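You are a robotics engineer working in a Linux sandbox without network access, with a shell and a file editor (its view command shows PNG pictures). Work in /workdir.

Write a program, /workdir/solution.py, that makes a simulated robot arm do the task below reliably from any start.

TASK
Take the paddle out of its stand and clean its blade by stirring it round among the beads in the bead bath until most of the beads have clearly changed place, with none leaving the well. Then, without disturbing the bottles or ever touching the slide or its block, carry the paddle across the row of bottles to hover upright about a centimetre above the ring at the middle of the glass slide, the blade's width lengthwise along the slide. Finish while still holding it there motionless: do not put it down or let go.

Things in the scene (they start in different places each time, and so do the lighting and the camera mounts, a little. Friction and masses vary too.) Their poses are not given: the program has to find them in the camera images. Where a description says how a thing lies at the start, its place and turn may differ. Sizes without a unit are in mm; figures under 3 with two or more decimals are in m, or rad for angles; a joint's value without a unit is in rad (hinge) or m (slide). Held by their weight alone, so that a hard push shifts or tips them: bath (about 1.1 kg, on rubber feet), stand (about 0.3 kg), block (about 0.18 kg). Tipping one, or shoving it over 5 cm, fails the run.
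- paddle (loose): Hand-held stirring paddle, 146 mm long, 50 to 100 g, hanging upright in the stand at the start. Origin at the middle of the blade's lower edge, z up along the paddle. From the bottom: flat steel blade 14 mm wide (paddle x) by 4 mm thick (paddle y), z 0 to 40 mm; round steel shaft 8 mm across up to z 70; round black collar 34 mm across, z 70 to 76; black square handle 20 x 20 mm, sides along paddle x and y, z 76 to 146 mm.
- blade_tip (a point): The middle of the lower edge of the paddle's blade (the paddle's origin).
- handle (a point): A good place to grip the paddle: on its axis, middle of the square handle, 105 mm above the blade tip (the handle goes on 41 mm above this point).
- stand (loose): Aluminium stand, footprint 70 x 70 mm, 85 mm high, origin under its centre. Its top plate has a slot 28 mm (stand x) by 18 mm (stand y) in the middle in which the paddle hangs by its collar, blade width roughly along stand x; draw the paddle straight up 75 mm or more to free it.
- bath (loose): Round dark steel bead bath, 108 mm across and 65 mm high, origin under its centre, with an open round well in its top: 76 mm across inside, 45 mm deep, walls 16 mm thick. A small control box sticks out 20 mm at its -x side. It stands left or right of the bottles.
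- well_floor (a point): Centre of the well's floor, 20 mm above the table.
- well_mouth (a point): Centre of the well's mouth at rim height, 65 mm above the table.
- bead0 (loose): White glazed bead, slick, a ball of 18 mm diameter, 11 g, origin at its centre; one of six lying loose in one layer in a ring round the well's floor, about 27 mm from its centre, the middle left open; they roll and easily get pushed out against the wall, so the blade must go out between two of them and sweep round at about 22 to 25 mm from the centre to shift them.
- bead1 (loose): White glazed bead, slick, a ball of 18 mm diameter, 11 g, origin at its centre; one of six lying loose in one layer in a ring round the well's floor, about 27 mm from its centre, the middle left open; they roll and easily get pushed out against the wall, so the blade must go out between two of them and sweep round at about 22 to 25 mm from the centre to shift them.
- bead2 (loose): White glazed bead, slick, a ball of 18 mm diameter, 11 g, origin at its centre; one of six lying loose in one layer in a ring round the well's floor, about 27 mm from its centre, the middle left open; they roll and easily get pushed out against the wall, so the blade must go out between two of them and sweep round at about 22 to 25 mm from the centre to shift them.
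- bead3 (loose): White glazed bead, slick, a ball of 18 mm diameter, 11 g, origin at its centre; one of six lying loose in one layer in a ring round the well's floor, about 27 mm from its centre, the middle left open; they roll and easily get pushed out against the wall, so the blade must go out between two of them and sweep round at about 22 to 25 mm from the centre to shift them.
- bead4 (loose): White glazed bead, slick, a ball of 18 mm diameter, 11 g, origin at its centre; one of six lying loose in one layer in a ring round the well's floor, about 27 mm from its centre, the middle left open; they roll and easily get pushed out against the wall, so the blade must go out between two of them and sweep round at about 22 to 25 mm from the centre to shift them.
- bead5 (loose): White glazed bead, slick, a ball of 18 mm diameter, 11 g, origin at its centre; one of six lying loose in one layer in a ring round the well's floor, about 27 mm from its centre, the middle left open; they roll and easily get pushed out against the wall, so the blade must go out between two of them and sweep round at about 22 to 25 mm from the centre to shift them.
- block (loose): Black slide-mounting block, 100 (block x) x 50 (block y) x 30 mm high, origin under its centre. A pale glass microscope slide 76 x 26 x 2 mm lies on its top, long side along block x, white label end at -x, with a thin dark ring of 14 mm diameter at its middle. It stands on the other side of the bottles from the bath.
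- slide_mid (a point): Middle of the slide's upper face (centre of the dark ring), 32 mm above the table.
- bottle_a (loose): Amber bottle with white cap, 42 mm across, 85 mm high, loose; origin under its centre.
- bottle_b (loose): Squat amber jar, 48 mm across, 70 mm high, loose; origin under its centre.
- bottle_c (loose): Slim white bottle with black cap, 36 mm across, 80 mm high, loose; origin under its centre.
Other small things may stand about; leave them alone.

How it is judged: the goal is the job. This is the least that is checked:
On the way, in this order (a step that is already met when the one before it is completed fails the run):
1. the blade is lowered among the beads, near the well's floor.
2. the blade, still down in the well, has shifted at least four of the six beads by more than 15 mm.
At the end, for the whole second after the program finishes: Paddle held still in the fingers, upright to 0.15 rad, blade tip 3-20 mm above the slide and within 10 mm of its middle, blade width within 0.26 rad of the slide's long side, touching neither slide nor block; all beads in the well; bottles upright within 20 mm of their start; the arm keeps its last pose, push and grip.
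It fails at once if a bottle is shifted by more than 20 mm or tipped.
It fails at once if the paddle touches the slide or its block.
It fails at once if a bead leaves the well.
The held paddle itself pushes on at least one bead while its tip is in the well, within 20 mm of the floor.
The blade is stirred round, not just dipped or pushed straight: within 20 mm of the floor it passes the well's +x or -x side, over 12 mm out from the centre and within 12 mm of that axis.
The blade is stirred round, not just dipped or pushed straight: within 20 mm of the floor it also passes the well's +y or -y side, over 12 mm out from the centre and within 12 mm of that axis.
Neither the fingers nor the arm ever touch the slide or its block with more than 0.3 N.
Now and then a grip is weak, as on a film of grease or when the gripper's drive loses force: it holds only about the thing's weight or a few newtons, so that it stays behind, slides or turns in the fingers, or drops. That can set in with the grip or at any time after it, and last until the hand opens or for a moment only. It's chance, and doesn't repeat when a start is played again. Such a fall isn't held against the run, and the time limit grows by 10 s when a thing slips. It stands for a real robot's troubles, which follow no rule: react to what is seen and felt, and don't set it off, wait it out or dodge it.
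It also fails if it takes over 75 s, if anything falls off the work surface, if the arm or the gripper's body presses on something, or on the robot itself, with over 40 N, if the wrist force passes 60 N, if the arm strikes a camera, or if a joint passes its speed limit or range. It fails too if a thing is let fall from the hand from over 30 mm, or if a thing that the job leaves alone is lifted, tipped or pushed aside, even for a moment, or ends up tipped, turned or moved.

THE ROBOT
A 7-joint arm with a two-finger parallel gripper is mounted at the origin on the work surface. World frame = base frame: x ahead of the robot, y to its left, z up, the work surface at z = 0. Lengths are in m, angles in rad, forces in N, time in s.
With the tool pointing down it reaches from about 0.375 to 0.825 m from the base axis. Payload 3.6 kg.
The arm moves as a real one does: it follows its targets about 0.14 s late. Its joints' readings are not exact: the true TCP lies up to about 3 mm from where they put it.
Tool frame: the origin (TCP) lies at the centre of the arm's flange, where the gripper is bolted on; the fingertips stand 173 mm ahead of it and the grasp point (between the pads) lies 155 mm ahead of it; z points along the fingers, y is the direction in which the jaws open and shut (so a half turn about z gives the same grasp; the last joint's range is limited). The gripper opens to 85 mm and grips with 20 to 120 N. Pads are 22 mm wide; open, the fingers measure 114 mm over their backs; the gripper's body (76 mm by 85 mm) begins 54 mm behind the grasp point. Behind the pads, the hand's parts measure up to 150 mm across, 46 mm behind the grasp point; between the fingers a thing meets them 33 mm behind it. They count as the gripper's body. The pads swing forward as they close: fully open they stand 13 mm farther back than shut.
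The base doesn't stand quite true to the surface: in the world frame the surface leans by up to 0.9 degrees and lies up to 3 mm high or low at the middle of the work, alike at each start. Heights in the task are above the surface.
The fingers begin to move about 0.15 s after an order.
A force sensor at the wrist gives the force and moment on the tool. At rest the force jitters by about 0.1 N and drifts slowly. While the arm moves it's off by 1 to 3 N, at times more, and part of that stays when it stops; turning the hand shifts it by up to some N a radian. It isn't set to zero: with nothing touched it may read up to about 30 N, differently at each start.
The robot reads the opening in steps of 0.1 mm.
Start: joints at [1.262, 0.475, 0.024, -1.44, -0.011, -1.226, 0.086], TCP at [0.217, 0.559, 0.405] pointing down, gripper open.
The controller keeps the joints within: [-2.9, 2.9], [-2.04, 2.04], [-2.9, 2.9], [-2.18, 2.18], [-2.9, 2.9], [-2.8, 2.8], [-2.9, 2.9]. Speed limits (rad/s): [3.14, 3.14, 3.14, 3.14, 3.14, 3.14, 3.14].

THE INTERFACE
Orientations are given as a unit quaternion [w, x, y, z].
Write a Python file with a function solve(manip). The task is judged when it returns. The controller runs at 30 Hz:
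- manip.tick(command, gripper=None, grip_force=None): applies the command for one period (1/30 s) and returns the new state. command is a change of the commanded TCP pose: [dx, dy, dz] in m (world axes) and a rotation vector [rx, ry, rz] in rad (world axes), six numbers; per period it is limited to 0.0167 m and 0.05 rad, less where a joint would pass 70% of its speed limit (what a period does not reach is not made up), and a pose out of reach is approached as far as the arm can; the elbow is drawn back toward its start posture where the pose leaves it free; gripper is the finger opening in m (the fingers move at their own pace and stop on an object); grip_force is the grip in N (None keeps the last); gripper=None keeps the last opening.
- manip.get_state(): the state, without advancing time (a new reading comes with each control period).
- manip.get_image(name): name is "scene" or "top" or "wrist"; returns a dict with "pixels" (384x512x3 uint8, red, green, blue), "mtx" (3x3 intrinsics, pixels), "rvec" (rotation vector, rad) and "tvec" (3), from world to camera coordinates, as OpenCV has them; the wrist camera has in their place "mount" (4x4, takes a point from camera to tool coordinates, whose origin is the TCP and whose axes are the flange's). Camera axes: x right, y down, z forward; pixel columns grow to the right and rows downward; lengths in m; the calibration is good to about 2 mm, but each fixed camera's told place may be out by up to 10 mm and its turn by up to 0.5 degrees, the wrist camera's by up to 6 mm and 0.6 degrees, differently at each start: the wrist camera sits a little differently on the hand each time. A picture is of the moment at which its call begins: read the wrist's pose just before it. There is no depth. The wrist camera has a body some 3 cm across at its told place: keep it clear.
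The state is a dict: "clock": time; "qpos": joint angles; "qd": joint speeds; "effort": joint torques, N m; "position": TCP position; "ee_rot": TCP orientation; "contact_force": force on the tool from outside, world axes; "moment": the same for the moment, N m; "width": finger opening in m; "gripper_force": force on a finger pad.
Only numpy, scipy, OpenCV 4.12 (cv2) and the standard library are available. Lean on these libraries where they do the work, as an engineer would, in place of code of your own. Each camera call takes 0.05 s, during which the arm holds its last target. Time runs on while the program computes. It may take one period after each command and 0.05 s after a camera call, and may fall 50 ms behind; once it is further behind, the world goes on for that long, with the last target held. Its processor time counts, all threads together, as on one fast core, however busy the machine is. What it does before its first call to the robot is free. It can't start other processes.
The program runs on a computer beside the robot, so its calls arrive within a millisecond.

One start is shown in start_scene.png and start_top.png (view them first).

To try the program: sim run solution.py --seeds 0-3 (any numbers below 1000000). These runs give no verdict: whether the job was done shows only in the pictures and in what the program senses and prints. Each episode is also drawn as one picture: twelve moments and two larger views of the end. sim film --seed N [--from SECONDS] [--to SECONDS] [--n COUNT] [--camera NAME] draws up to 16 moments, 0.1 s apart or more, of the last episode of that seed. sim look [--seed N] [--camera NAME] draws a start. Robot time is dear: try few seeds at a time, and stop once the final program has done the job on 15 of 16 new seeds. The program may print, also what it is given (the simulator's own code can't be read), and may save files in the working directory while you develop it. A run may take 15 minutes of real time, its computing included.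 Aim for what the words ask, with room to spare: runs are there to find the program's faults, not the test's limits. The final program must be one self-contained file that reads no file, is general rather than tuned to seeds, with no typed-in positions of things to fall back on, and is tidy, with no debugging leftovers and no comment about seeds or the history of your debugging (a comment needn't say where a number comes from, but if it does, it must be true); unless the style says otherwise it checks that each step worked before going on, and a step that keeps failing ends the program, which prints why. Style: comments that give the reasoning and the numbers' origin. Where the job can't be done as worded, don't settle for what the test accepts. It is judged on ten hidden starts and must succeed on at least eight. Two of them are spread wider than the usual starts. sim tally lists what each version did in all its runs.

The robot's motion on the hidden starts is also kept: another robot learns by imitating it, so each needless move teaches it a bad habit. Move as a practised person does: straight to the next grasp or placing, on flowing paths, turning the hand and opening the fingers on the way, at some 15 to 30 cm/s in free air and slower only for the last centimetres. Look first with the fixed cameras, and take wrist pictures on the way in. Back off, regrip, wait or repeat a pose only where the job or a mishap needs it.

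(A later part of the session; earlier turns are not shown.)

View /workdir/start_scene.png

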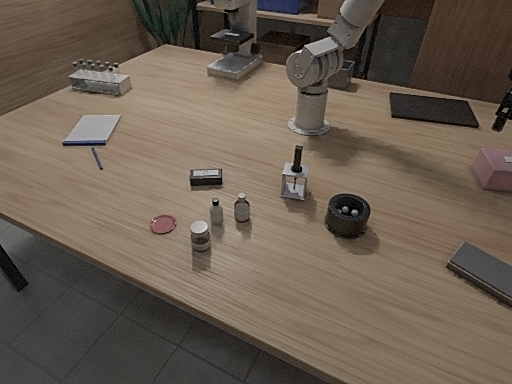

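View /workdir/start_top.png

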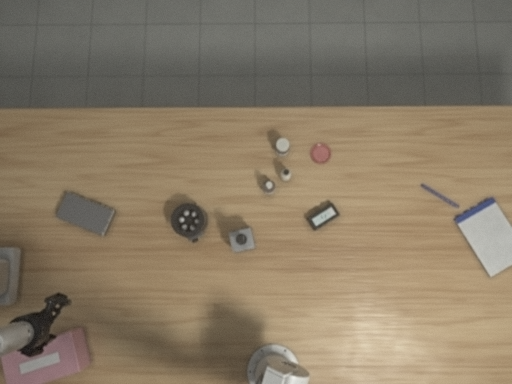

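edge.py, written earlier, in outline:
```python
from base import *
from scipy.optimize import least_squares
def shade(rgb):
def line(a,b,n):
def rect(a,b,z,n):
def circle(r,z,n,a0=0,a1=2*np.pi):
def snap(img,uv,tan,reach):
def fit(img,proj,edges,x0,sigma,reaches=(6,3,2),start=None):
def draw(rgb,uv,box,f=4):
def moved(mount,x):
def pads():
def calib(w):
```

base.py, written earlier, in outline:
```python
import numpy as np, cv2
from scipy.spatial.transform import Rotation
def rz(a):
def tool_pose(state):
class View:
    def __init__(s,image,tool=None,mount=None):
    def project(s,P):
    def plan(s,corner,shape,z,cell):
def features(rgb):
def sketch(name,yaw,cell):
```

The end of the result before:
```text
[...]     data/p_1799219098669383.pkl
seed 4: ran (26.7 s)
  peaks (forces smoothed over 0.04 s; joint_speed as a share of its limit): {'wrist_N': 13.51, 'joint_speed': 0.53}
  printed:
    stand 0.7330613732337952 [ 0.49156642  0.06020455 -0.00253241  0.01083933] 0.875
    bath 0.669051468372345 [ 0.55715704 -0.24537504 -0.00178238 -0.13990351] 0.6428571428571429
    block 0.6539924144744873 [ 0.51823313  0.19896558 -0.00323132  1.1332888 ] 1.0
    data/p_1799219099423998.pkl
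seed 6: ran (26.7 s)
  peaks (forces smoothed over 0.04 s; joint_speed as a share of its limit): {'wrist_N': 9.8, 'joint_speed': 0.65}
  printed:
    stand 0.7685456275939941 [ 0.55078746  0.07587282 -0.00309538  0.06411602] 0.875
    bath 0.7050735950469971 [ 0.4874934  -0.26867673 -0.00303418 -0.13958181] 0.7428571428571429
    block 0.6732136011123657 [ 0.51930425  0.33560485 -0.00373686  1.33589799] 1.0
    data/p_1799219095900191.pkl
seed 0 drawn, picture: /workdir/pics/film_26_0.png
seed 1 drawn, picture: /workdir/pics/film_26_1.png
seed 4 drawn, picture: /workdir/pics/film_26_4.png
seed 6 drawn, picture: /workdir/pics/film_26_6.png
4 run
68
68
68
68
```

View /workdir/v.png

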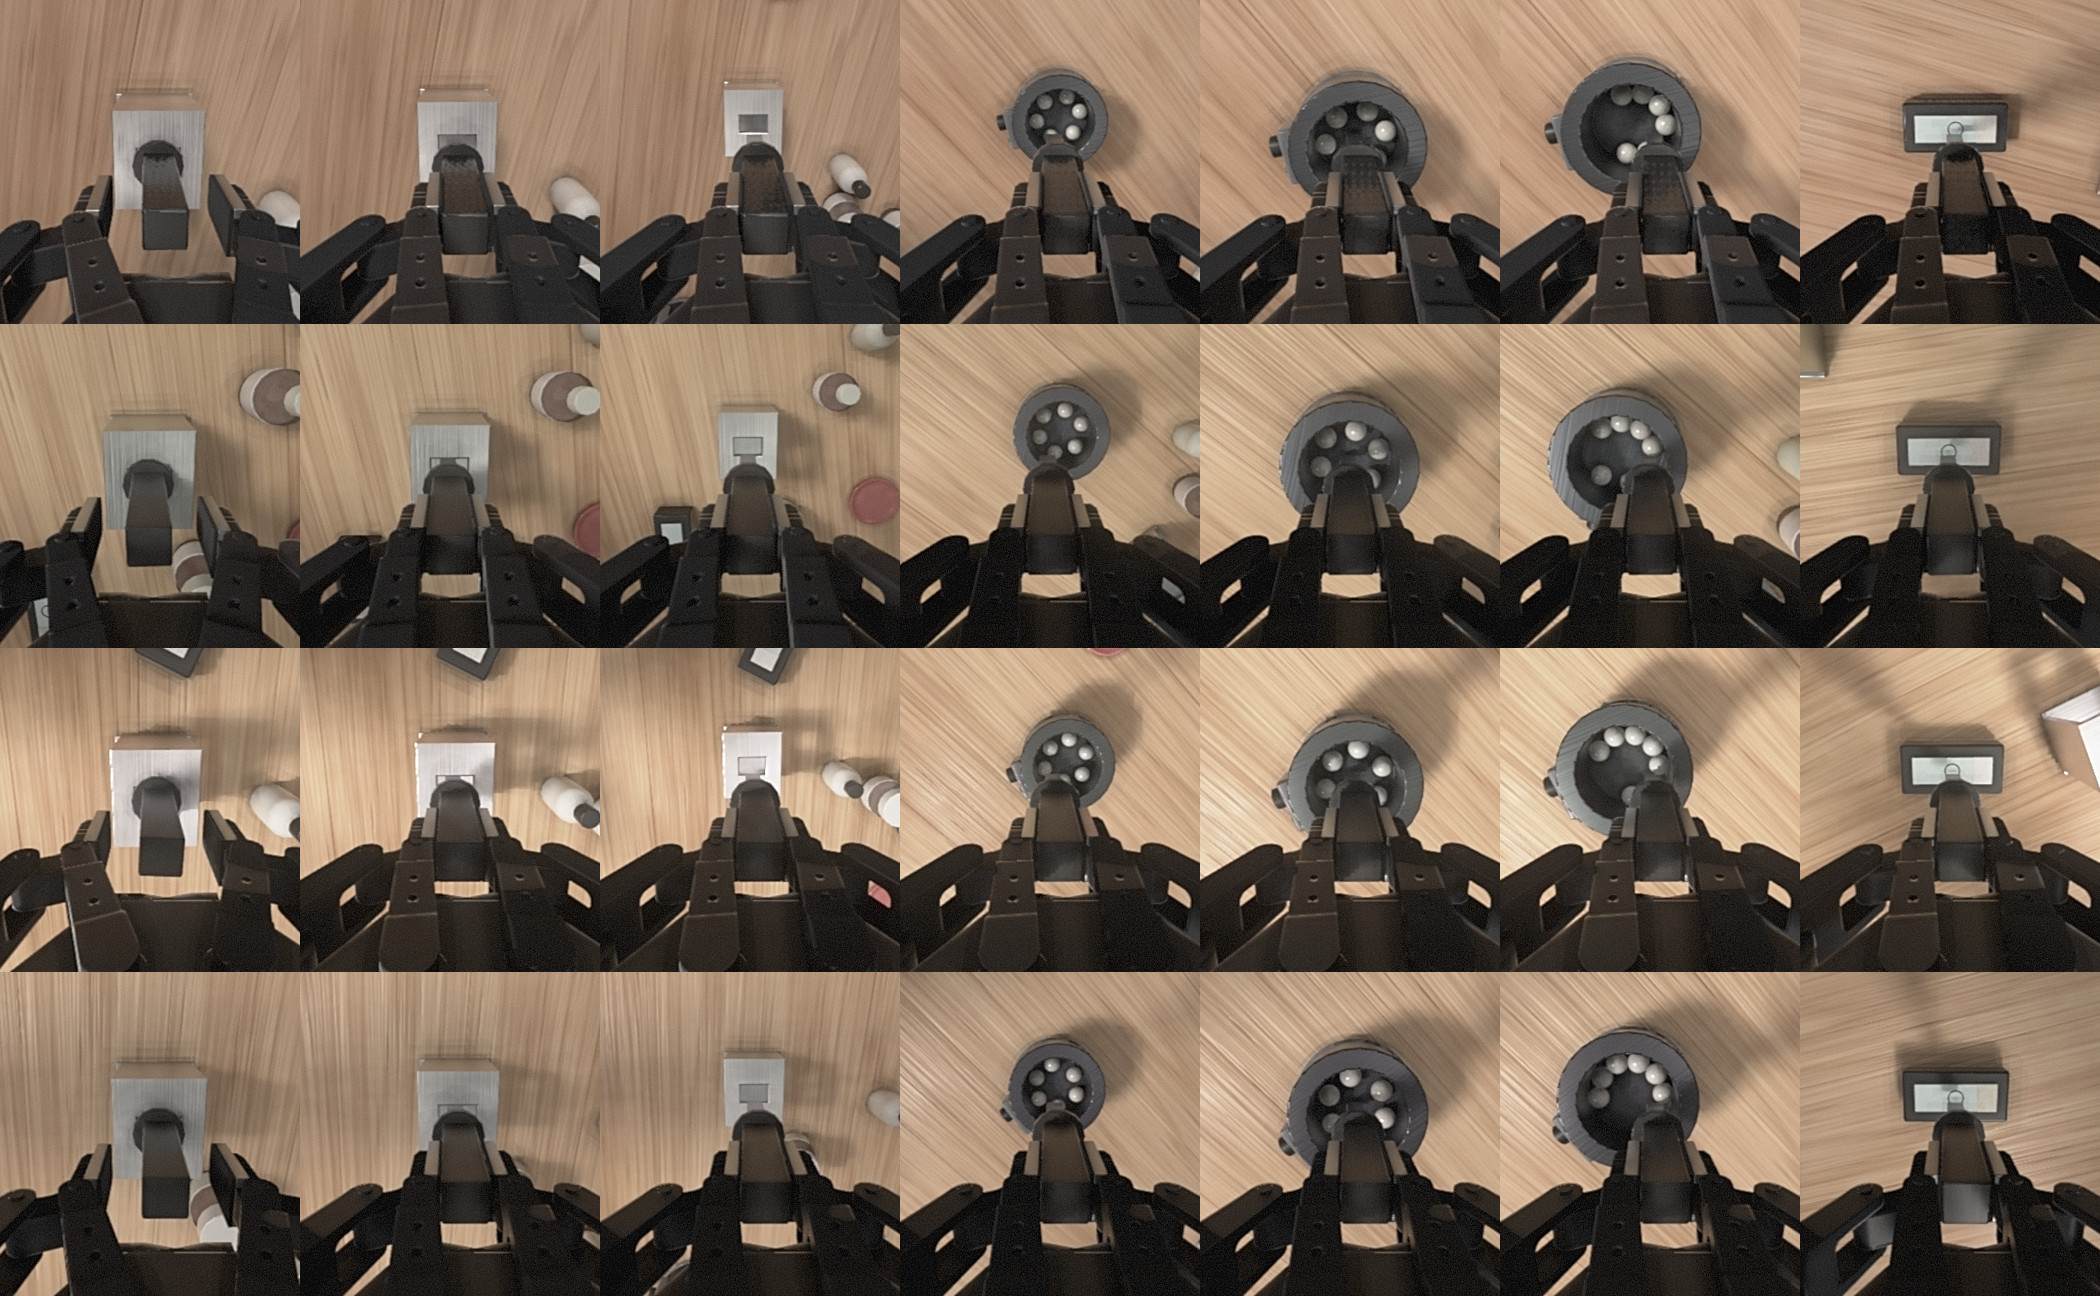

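```bash
cd /workdir; python3 - <<'E'
import pickle,cv2,numpy as np
np.set_printoptions(precision=1,suppress=True,linewidth=200)
rows=[]
for s in (0,1,4,6):
    r=pickle.load(open(f'/workdir/data/n1_{s}.pkl','rb')); P=[p for p in r['pics'] if p[2]=='wrist']
    rows.append(np.hstack([cv2.resize((255*(P[i][1]['pixels'][170:340,200:320,::-1]/255)**.65).astype('uint8'),None,fx=3,fy=3,interpolation=cv2.INTER_CUBIC) for i in (18,24,40,57,-1)]))
    L=r['log']; f0=L[130][0]['contact_force']
    if s in(0,4):
      for st,c,g in L[130:200:2]+L[200:520:7]: print(round(st['clock'],2),st['position']*1e3,st['contact_force']-f0,round(st['width']*1e3,1),round(st['gripper_force'],1))
cv2.imwrite('/workdir/v.png',np.vstack(rows))
E
```

View /workdir/v.png

```text
5.17 [471.4  88.8 291. ] [0. 0. 0.] 50.0 0.0
5.23 [471.4  88.9 290.9] [0.3 0.3 0.3] 50.0 0.0
5.3 [471.3  88.9 290.7] [ 0.4  0.6 -0. ] 50.0 0.0
5.37 [471.3  88.9 290.6] [0.5 0.5 0.2] 50.0 0.0
5.43 [471.2  89.  290.5] [0.2 0.6 0. ] 48.6 0.0
5.5 [471.2  89.  290.4] [ 0.   0.4 -0.2] 39.3 0.0
5.57 [471.3  88.9 290.3] [0.1 0.3 0.1] 29.3 0.0
5.68 [471.4  88.9 290.4] [0.6 0.9 5.6] 19.3 60.0
5.75 [471.4  88.9 290.4] [-0.   0.7  6.4] 19.3 60.1
5.82 [471.4  88.9 290.4] [0.1 0.9 6.3] 19.3 60.1
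5.88 [471.4  89.  290.4] [-0.1  0.7  7.4] 19.3 60.1
5.95 [471.5  89.  290.4] [0.  0.7 8.1] 19.3 60.2
6.07 [471.5  89.  290.3] [-0.1  0.8  9.5] 19.3 60.3
6.13 [471.6  89.  290.3] [-0.3  0.7  9.8] 19.3 60.4
6.2 [471.6  89.1 290.3] [-0.1  0.8 10.4] 19.3 60.5
6.27 [471.6  89.1 290.3] [-0.2  0.5 10.9] 19.3 60.6
6.33 [471.7  89.1 290.3] [-0.1  0.7 11.5] 19.3 60.7
6.4 [471.7  89.1 290.3] [-0.2  0.7 11.1] 19.3 60.7
6.52 [471.4  89.1 290.7] [ 0.3  0.5 -0.9] 19.3 59.5
6.58 [470.5  88.6 292.3] [ 0.4  0.4 -0.8] 19.3 59.5
6.65 [469.5  88.2 296.3] [ 0.4  0.4 -1.4] 19.3 59.5
6.77 [470.4  88.3 307.4] [ 0.2  0.3 -0.9] 19.3 59.5
6.83 [471.   88.3 314.1] [ 0.5  0.2 -0.8] 19.3 59.5
6.9 [471.1  88.2 323.3] [-0.3  0.3  0.5] 19.3 59.5
7.02 [471.4  88.1 340.2] [ 0.5  0.6 -0.3] 19.3 59.5
7.08 [471.1  88.  348.4] [ 0.4  0.6 -0.8] 19.3 59.5
7.15 [471.2  88.  358.6] [0.6 1.1 0.3] 19.3 59.5
7.27 [471.4  88.3 374.5] [-0.   1.1 -0.3] 19.3 59.5
7.33 [471.1  88.5 381. ] [ 0.3  0.3 -0.8] 19.3 59.5
7.4 [471.2  88.7 387.7] [0.2 0.7 0.4] 19.3 59.5
7.52 [471.2  89.2 395.9] [ 0.5  0.7 -0.2] 19.3 59.5
7.58 [471.2  89.2 398.3] [ 0.7  0.7 -0.6] 19.3 59.5
7.65 [471.2  89.2 400. ] [ 0.2  0.5 -0.4] 19.3 59.5
7.77 [471.2  89.  401.2] [ 0.4  0.7 -0.5] 19.3 59.5
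7.83 [471.2  89.  401.4] [ 0.3  0.8 -0.4] 19.3 59.5
7.9 [471.3  88.9 401.4] [ 0.3  0.9 -0.6] 19.3 59.5
8.18 [471.4  88.3 401.8] [ 0.4  0.8 -0.5] 19.3 59.5
8.47 [470.   66.2 402.7] [ 0.1  0.6 -0.5] 19.3 59.5
8.7 [465.    3.6 402.3] [ 1.2  0.4 -0.1] 19.3 59.3
8.98 [ 454.  -101.3  402.8] [1.8 0.5 0.7] 19.3 59.3
9.27 [ 441.7 -210.7  403.1] [ 5.5  2.9 -1. ] 19.3 59.3
9.55 [ 436.2 -268.9  403.1] [ 4.3 -0.5 -0.7] 19.3 59.3
9.78 [ 438.4 -275.2  402.1] [ 4.   0.2 -0.5] 19.3 59.3
10.12 [ 440.9 -275.3  400.7] [ 4.3  0.2 -0.5] 19.3 59.3
10.35 [ 442.4 -275.9  400.5] [ 4.5  1.1 -0.8] 19.3 59.3
10.63 [ 440.  -285.7  401.3] [ 3.8 -1.2 -0.2] 19.3 59.3
10.87 [ 442.2 -284.2  402. ] [ 3.8  0.3 -0.3] 19.3 59.3
11.15 [ 442.3 -281.9  394.3] [ 3.5  0.4 -0.2] 19.3 59.3
11.38 [ 442.4 -282.2  368.3] [ 3.7 -0.1 -0.3] 19.3 59.3
11.67 [ 442.2 -282.9  330.5] [ 4.  -0.4 -0. ] 19.3 59.3
11.95 [ 441.8 -283.4  305.7] [ 4.8  0.1 -0.9] 19.3 59.3
12.18 [ 441.8 -283.3  301.8] [ 4.2  0.4 -0.4] 19.3 59.3
12.47 [ 441.9 -283.4  300.7] [ 3.9  0.8 -0.3] 19.3 59.3
12.75 [ 445.3 -281.6  301.1] [3.3 0.3 0.1] 19.3 59.3
12.98 [ 452.7 -277.   301.9] [ 3.7 -0.9 -0.2] 19.3 59.3
13.27 [ 454.4 -266.9  300.4] [ 0.8 -1.1 -0.4] 19.3 59.4
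13.55 [ 448.9 -259.5  301.4] [ 4.   0.7 -0.4] 19.3 59.3
13.78 [ 442.1 -257.2  301.6] [ 4.1  0.4 -0. ] 19.3 59.3
14.07 [ 431.4 -262.6  301.7] [ 4.2  1.1 -0.1] 19.3 59.3
14.35 [ 422.8 -270.6  301.7] [ 4.1  0.3 -0.4] 19.3 59.3
14.58 [ 418.5 -278.3  301.6] [ 4.2  0.7 -1.3] 19.3 59.3
14.87 [ 420.8 -288.7  302.6] [ 8.1  4.5 -0.4] 19.3 59.4
15.15 [ 427.7 -298.7  302.2] [7.5 5.  0.4] 19.3 59.4
15.43 [ 437.8 -303.3  301.1] [3.9 6.9 0.3] 19.3 59.6
15.67 [ 447.1 -306.2  302. ] [ 4.8  0.1 -0.6] 19.3 59.4
15.95 [ 457.9 -300.   301.7] [ 4.2  0.6 -0.5] 19.3 59.4
16.23 [ 465.5 -284.7  300.4] [ 1.3 -0.8 -0.3] 19.3 59.5
16.47 [ 460.9 -277.1  301.1] [ 0.6 -2.5 -0.6] 19.3 59.4
16.75 [ 453.6 -267.   301.7] [-0.4 -2.7 -0.4] 19.3 59.5
17.03 [ 448.4 -255.2  301.6] [6.4 0.5 0.7] 19.3 59.5
17.27 [ 436.  -259.   301.6] [ 4.1  0.4 -0.3] 19.3 59.5
17.55 [ 425.7 -267.   301.6] [ 4.3  1.2 -1.2] 19.3 59.4
17.83 [ 419.4 -276.2  301.7] [ 4.1  0.8 -0.4] 19.3 59.5
18.12 [ 418.4 -285.9  302.9] [ 6.7  2.4 -0.5] 19.3 59.4
18.35 [ 421.6 -291.5  302.2] [8.8 4.7 0.8] 19.3 59.6
18.63 [ 426.6 -297.1  302. ] [ 7.8  4.4 -0.1] 19.3 59.5
18.92 [ 434.6 -295.4  301.6] [ 4.4  0.3 -0.5] 19.3 59.4
19.15 [ 440.7 -287.   301.5] [ 4.  -0.  -0.3] 19.3 59.4
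19.38 [ 443.3 -282.8  301.7] [ 4.1  0.2 -1.2] 19.3 59.4
19.67 [ 442.3 -282.1  323.3] [ 4.1  0.9 -1.9] 19.3 59.4
19.95 [ 442.3 -282.8  372.2] [ 3.8 -0.5  1.1] 19.3 59.4
5.12 [491.4  61.  291. ] [0. 0. 0.] 50.0 0.0
5.18 [491.3  61.1 290.8] [-0.1  0.   0.1] 50.0 0.0
5.25 [491.3  61.2 290.7] [0.  0.1 0.1] 50.0 0.0
5.32 [491.3  61.2 290.5] [-0.1 -0.   0.5] 50.0 0.0
5.38 [491.3  61.2 290.4] [-0.2  0.1  0.3] 48.6 0.0
5.45 [491.3  61.1 290.3] [-0.2  0.2 -0.1] 39.3 0.0
5.52 [491.3  61.1 290.2] [0.1 0.1 0.1] 29.3 0.0
5.63 [491.5  61.1 290.2] [0.  0.7 6.6] 19.3 59.9
5.7 [491.5  61.1 290.2] [-0.3  0.2  6.9] 19.3 59.9
5.77 [491.6  61.1 290.2] [-0.5  0.4  7.4] 19.3 59.9
5.83 [491.6  61.1 290.2] [-0.5  0.3  8.8] 19.3 60.0
5.9 [491.7  61.2 290.2] [-0.5  0.2  9.9] 19.3 60.2
6.02 [491.8  61.2 290.2] [-0.5  0.5 11.5] 19.3 60.4
6.08 [491.8  61.2 290.2] [-0.6  0.3 12. ] 19.3 60.5
6.15 [491.8  61.3 290.2] [-0.6  0.5 12.6] 19.3 60.6
6.22 [491.9  61.3 290.2] [-0.5  0.4 13.8] 19.3 60.7
6.28 [491.9  61.3 290.2] [-0.8 -0.  11.9] 19.3 60.8
6.35 [491.9  61.3 290.2] [-0.5 -0.3  6.8] 19.3 60.4
6.47 [491.7  61.1 290.8] [ 0.  -0.2 -1.2] 19.3 59.1
6.53 [490.7  60.9 292.6] [ 0.5 -0.  -1.2] 19.3 59.1
6.6 [489.5  60.6 296.4] [-0.3  0.2 -1.5] 19.3 59.1
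6.72 [490.2  60.7 307.4] [-0.2  0.1 -1.1] 19.3 59.1
6.78 [490.8  60.8 314.1] [-0.4  0.1 -2.3] 19.3 59.1
6.85 [490.9  60.8 323.3] [-0.2  0.3 -1.4] 19.3 59.1
6.97 [491.3  60.8 340.2] [ 1.1 -0.1 -0.6] 19.3 59.1
7.03 [491.   60.9 348.5] [-0.1 -0.1 -1.3] 19.3 59.1
7.1 [491.   61.  358.7] [-0.5 -0.3 -1.1] 19.3 59.1
7.22 [491.2  61.1 374.6] [ 0.1 -0.5 -0.4] 19.3 59.1
7.28 [491.   61.1 381. ] [ 0.4 -0.1 -0.7] 19.3 59.1
7.35 [491.2  61.1 387.7] [ 0.3 -0.3 -0.4] 19.3 59.1
7.47 [491.3  61.  395.9] [ 0.3  0.2 -0.5] 19.3 59.1
7.53 [491.2  61.  398.3] [-0.2  0.  -0.6] 19.3 59.1
7.6 [491.3  61.  400. ] [ 0.1  0.1 -0.3] 19.3 59.1
7.72 [491.3  61.  401.2] [-0.3 -0.1 -0.7] 19.3 59.1
7.78 [491.3  61.  401.4] [-0.1 -0.  -0.7] 19.3 59.1
7.85 [491.3  61.  401.4] [ 0.1 -0.  -0.9] 19.3 59.1
8.13 [491.4  60.6 401.6] [ 0.1  0.  -1.2] 19.3 59.1
8.42 [494.4  43.5 403.8] [-1.6  0.1 -0.8] 19.3 59.1
8.65 [504.9  -7.2 402.9] [-0.1  0.6 -1.2] 19.3 59.0
8.93 [521.5 -90.8 402.9] [ 1.1  3.7 -0.5] 19.3 59.0
9.22 [ 534.9 -182.   403. ] [-1.1  0.5  0.3] 19.3 59.0
9.5 [ 543.2 -229.6  402.6] [-1.4 -1.7 -1.1] 19.3 59.0
9.73 [ 548.2 -229.1  401.7] [-1.   1.  -0.3] 19.3 59.0
10.07 [ 549.5 -230.4  400.5] [-1.4  1.2 -1.1] 19.3 59.0
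10.3 [ 551.3 -237.8  403. ] [-1.1  1.3 -0.5] 19.3 59.0
10.58 [ 554.7 -248.2  402.3] [-0.9  1.2 -1. ] 19.3 59.0
10.82 [ 558.  -243.9  401.4] [-1.1  1.2 -0.9] 19.3 59.0
11.1 [ 557.8 -243.   393.3] [-1.4  1.7 -0.4] 19.3 59.0
11.33 [ 557.1 -244.3  367.5] [-1.6  0.9 -1.1] 19.3 59.0
11.62 [ 557.1 -244.6  330.1] [-1.5  1.7 -1. ] 19.3 59.0
11.9 [ 556.9 -244.6  305.6] [-1.3  0.8 -0.5] 19.3 59.0
12.13 [ 557.  -244.6  301.9] [-0.9  1.3 -0.4] 19.3 59.0
12.42 [ 557.  -244.6  300.8] [-1.2  1.4 -0.6] 19.3 59.0
12.7 [ 560.6 -243.   301.2] [-1.1  1.5 -0.4] 19.3 59.0
12.93 [ 568.2 -239.3  301.6] [-1.6  0.1 -0.5] 19.3 59.0
13.22 [ 569.9 -228.9  300. ] [-2.9 -0.2 -0.7] 19.3 59.1
13.5 [ 562.6 -222.   300.9] [-2.1  1.5 -1.3] 19.3 59.0
13.73 [ 557.4 -217.   301.5] [-1.1  1.3 -0.7] 19.3 59.0
14.02 [ 547.1 -222.4  301.6] [-1.2  1.4  0.1] 19.3 59.0
14.3 [ 538.1 -231.8  301.7] [-1.3  1.5 -1.1] 19.3 59.0
14.53 [ 534.3 -239.9  301.7] [-0.3  1.6  0.2] 19.3 59.0
14.82 [ 535.3 -249.9  303.5] [ 2.3  4.  -0.8] 19.3 59.1
15.1 [ 542.  -260.4  302.5] [ 2.5  4.8 -0.8] 19.3 59.0
15.38 [ 553.  -268.2  301.6] [-0.5  1.2 -0.3] 19.3 59.0
15.62 [ 562.  -270.2  301.6] [-1.2  1.2 -0.6] 19.3 59.1
15.9 [ 574.1 -259.8  301.6] [-0.9  0.8 -0.4] 19.3 59.1
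16.18 [ 580.4 -245.7  301.5] [-5.2  0.6  0.1] 19.3 59.1
16.42 [ 577.  -238.3  300.1] [-5.3 -1.1 -0.7] 19.3 59.0
16.7 [ 569.5 -228.   301.4] [-4.1 -2.5 -0.7] 19.3 59.0
16.98 [ 561.7 -216.7  301.4] [-0.9  1.  -0.1] 19.3 59.0
17.22 [ 550.7 -218.7  301.5] [-1.1  1.3 -0.3] 19.3 59.2
17.5 [ 541.1 -227.7  301.6] [-0.6  1.7 -0.4] 19.3 59.2
17.78 [ 535.1 -238.1  301.6] [-0.5  1.5 -0.6] 19.3 59.2
18.07 [ 533.7 -246.5  303.6] [ 2.4  3.8 -0.1] 19.3 59.1
18.3 [ 536.2 -252.3  302.9] [ 2.1  4.  -1.6] 19.3 59.1
18.58 [ 541.  -258.8  302.5] [ 1.7  4.  -0.7] 19.3 59.1
18.87 [ 548.9 -259.4  301.6] [-1.1  1.  -0.5] 19.3 59.1
19.1 [ 555.9 -247.2  301.6] [-0.6  1.2 -0.7] 19.3 59.1
19.33 [ 557.8 -242.6  301.6] [-1.   0.8 -0.7] 19.3 59.1
19.62 [ 557.3 -243.9  322.8] [-0.8  1.5 -1.4] 19.3 59.1
19.9 [ 557.4 -244.6  372.3] [-0.4  0.9  1. ] 19.3 59.1
```

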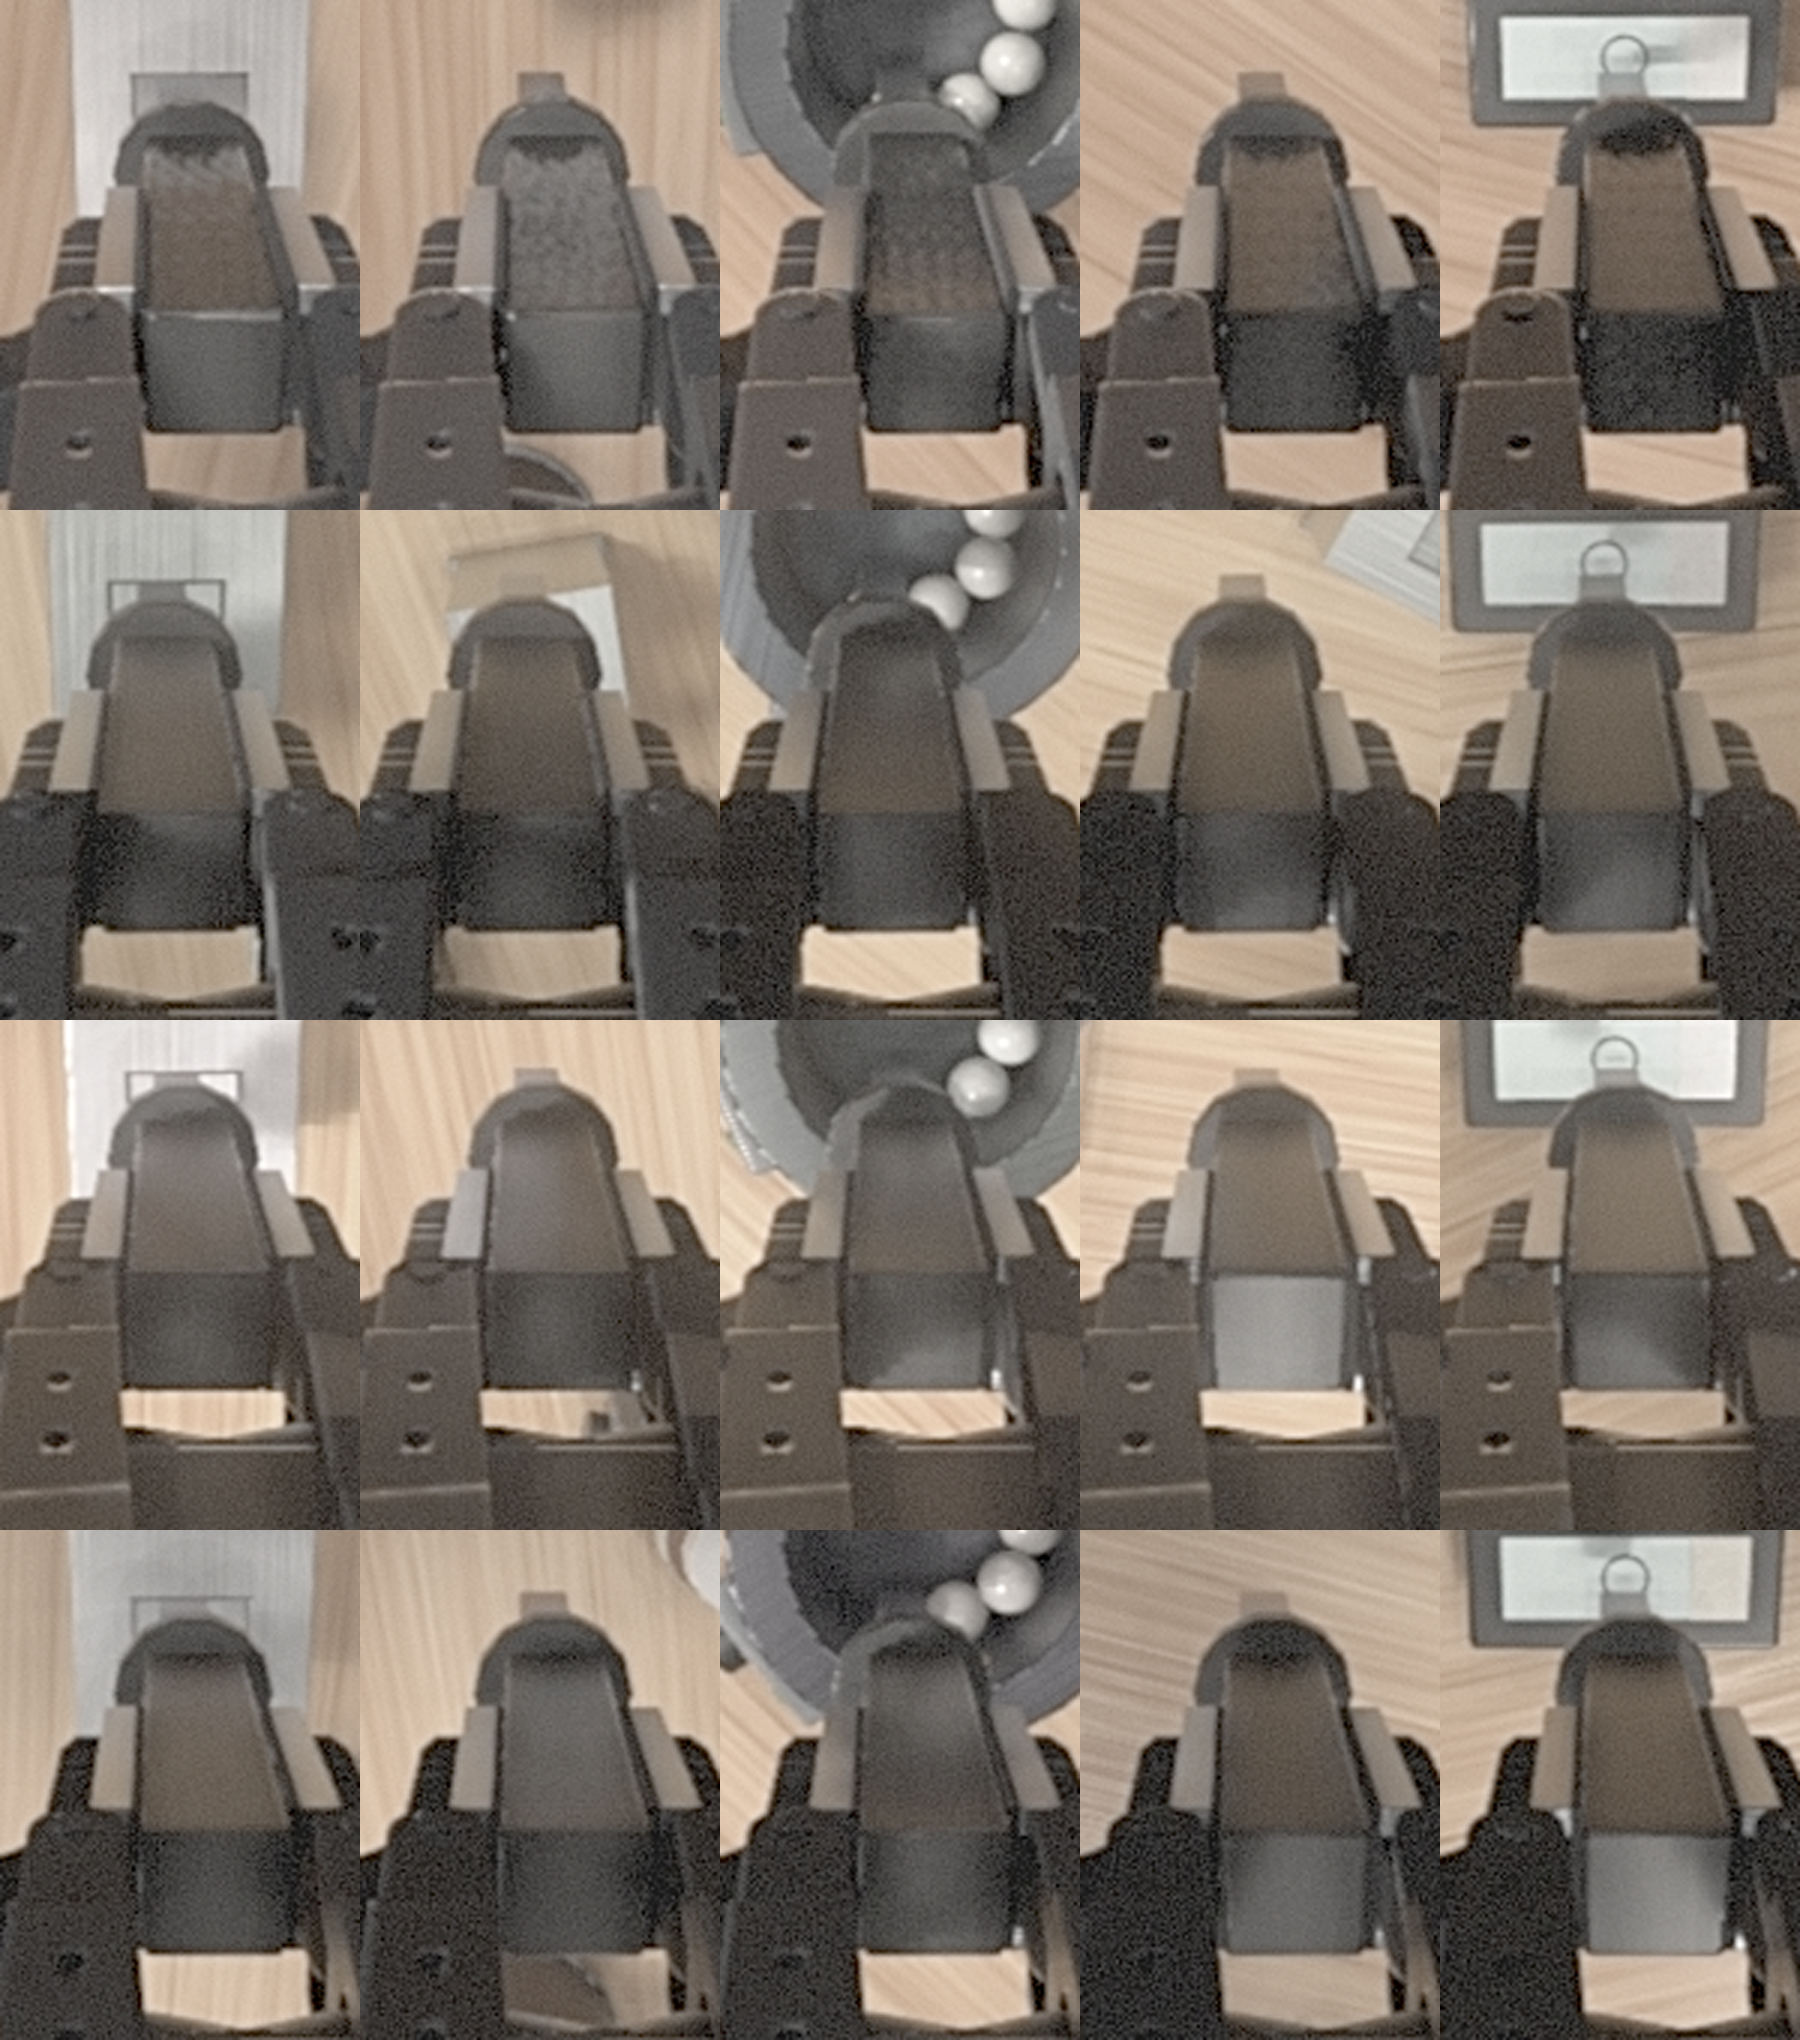

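```bash
cd /workdir; cat > t6.py <<'E'
from edge import *
import base,pickle
np.set_printoptions(precision=2,suppress=True,linewidth=200)
E=rect(.0595,.07,.085,10)
for s in range(16):
    d=pickle.load(open(f'data/start_{s}.pkl','rb')); v=View(d['top'])
    b=search(v,'stand',(.24,-.56),(160,280),.004,YAWS['stand'])
    f=features(v.plan(b[1]-.08,(80,80),.085,.002)); o=[]
    cell=.002;g=np.arange(-26,27)*cell;X,Y=np.meshgrid(g,g)
    for k in (0,1):
        best=(0,)
        for yaw in b[2]+k*np.pi/2+np.radians([-8,-4,0,4,8]):
            u=abs(X*np.cos(yaw)+Y*np.sin(yaw)); w=abs(-X*np.sin(yaw)+Y*np.cos(yaw))
            t=np.zeros(X.shape+(2,),'f4');t[...,1]=.9;t[(u<.031)&(w<.035)]=(-.1,.25);t[np.hypot(X,Y)<.017]=(-.9,.25)
            m=cv2.matchTemplate(f,cv2.GaussianBlur(t,(0,0),1.5),cv2.TM_CCOEFF_NORMED); _,sc,_,p=cv2.minMaxLoc(m)
            if sc>best[0]: best=(sc,yaw,b[1]-.08+(np.array(p)+26)*cell)
        x,q,r=fit(shade(v.rgb),lambda x,P:v.project(place(x,P)),E,[*best[2],0,best[1]],[.005,.005,.001,.1],(3,2))
        o+=[best[0],np.degrees(x[3]),q,np.sqrt(np.mean(r**2))]
    print(s,np.array(o),round(o[0]-o[4],3))
E
python3 t6.py
```

```text
0 [  0.79  11.62   0.75   0.91   0.77 101.4    0.5    1.18] 0.022
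1 [ 0.82 -8.91  0.9   0.46  0.83 80.74  0.72  1.11] -0.003
2 [ 0.81 -3.49  0.8   0.72  0.81 87.73  0.5   1.38] 0.002
3 [  0.81 -10.26   1.     0.28   0.78  79.93   0.65   1.17] 0.03
4 [ 0.77 -0.04  0.9   0.78  0.76 89.78  0.75  1.17] 0.005
5 [  0.84  33.44   0.8    0.46   0.83 121.11   0.33   1.58] 0.004
6 [ 0.79  3.75  0.95  0.59  0.8  91.16  0.68  1.19] -0.009
7 [  0.78 -21.52   0.97   0.25   0.78  69.12   0.5    1.29] 0.008
8 [ 0.77  7.09  0.8   1.08  0.76 97.14  0.78  0.95] 0.011
9 [  0.83 -15.97   0.78   0.81   0.81  73.78   0.5    1.12] 0.021
10 [ 0.8  -5.46  0.88  0.62  0.8  83.3   0.72  1.07] -0.001
11 [  0.83 -26.32   0.93   0.38   0.81  62.54   0.65   1.09] 0.024
12 [  0.77 -46.37   0.53   1.21   0.79  42.34   0.78   0.99] -0.011
13 [  0.82 -33.15   1.     0.2    0.79  60.09   0.53   1.83] 0.035
14 [  0.74 -40.27   0.68   0.84   0.78  48.71   0.97   0.26] -0.037
15 [  0.76 -11.47   1.     0.16   0.73  79.17   0.6    1.37] 0.03
```

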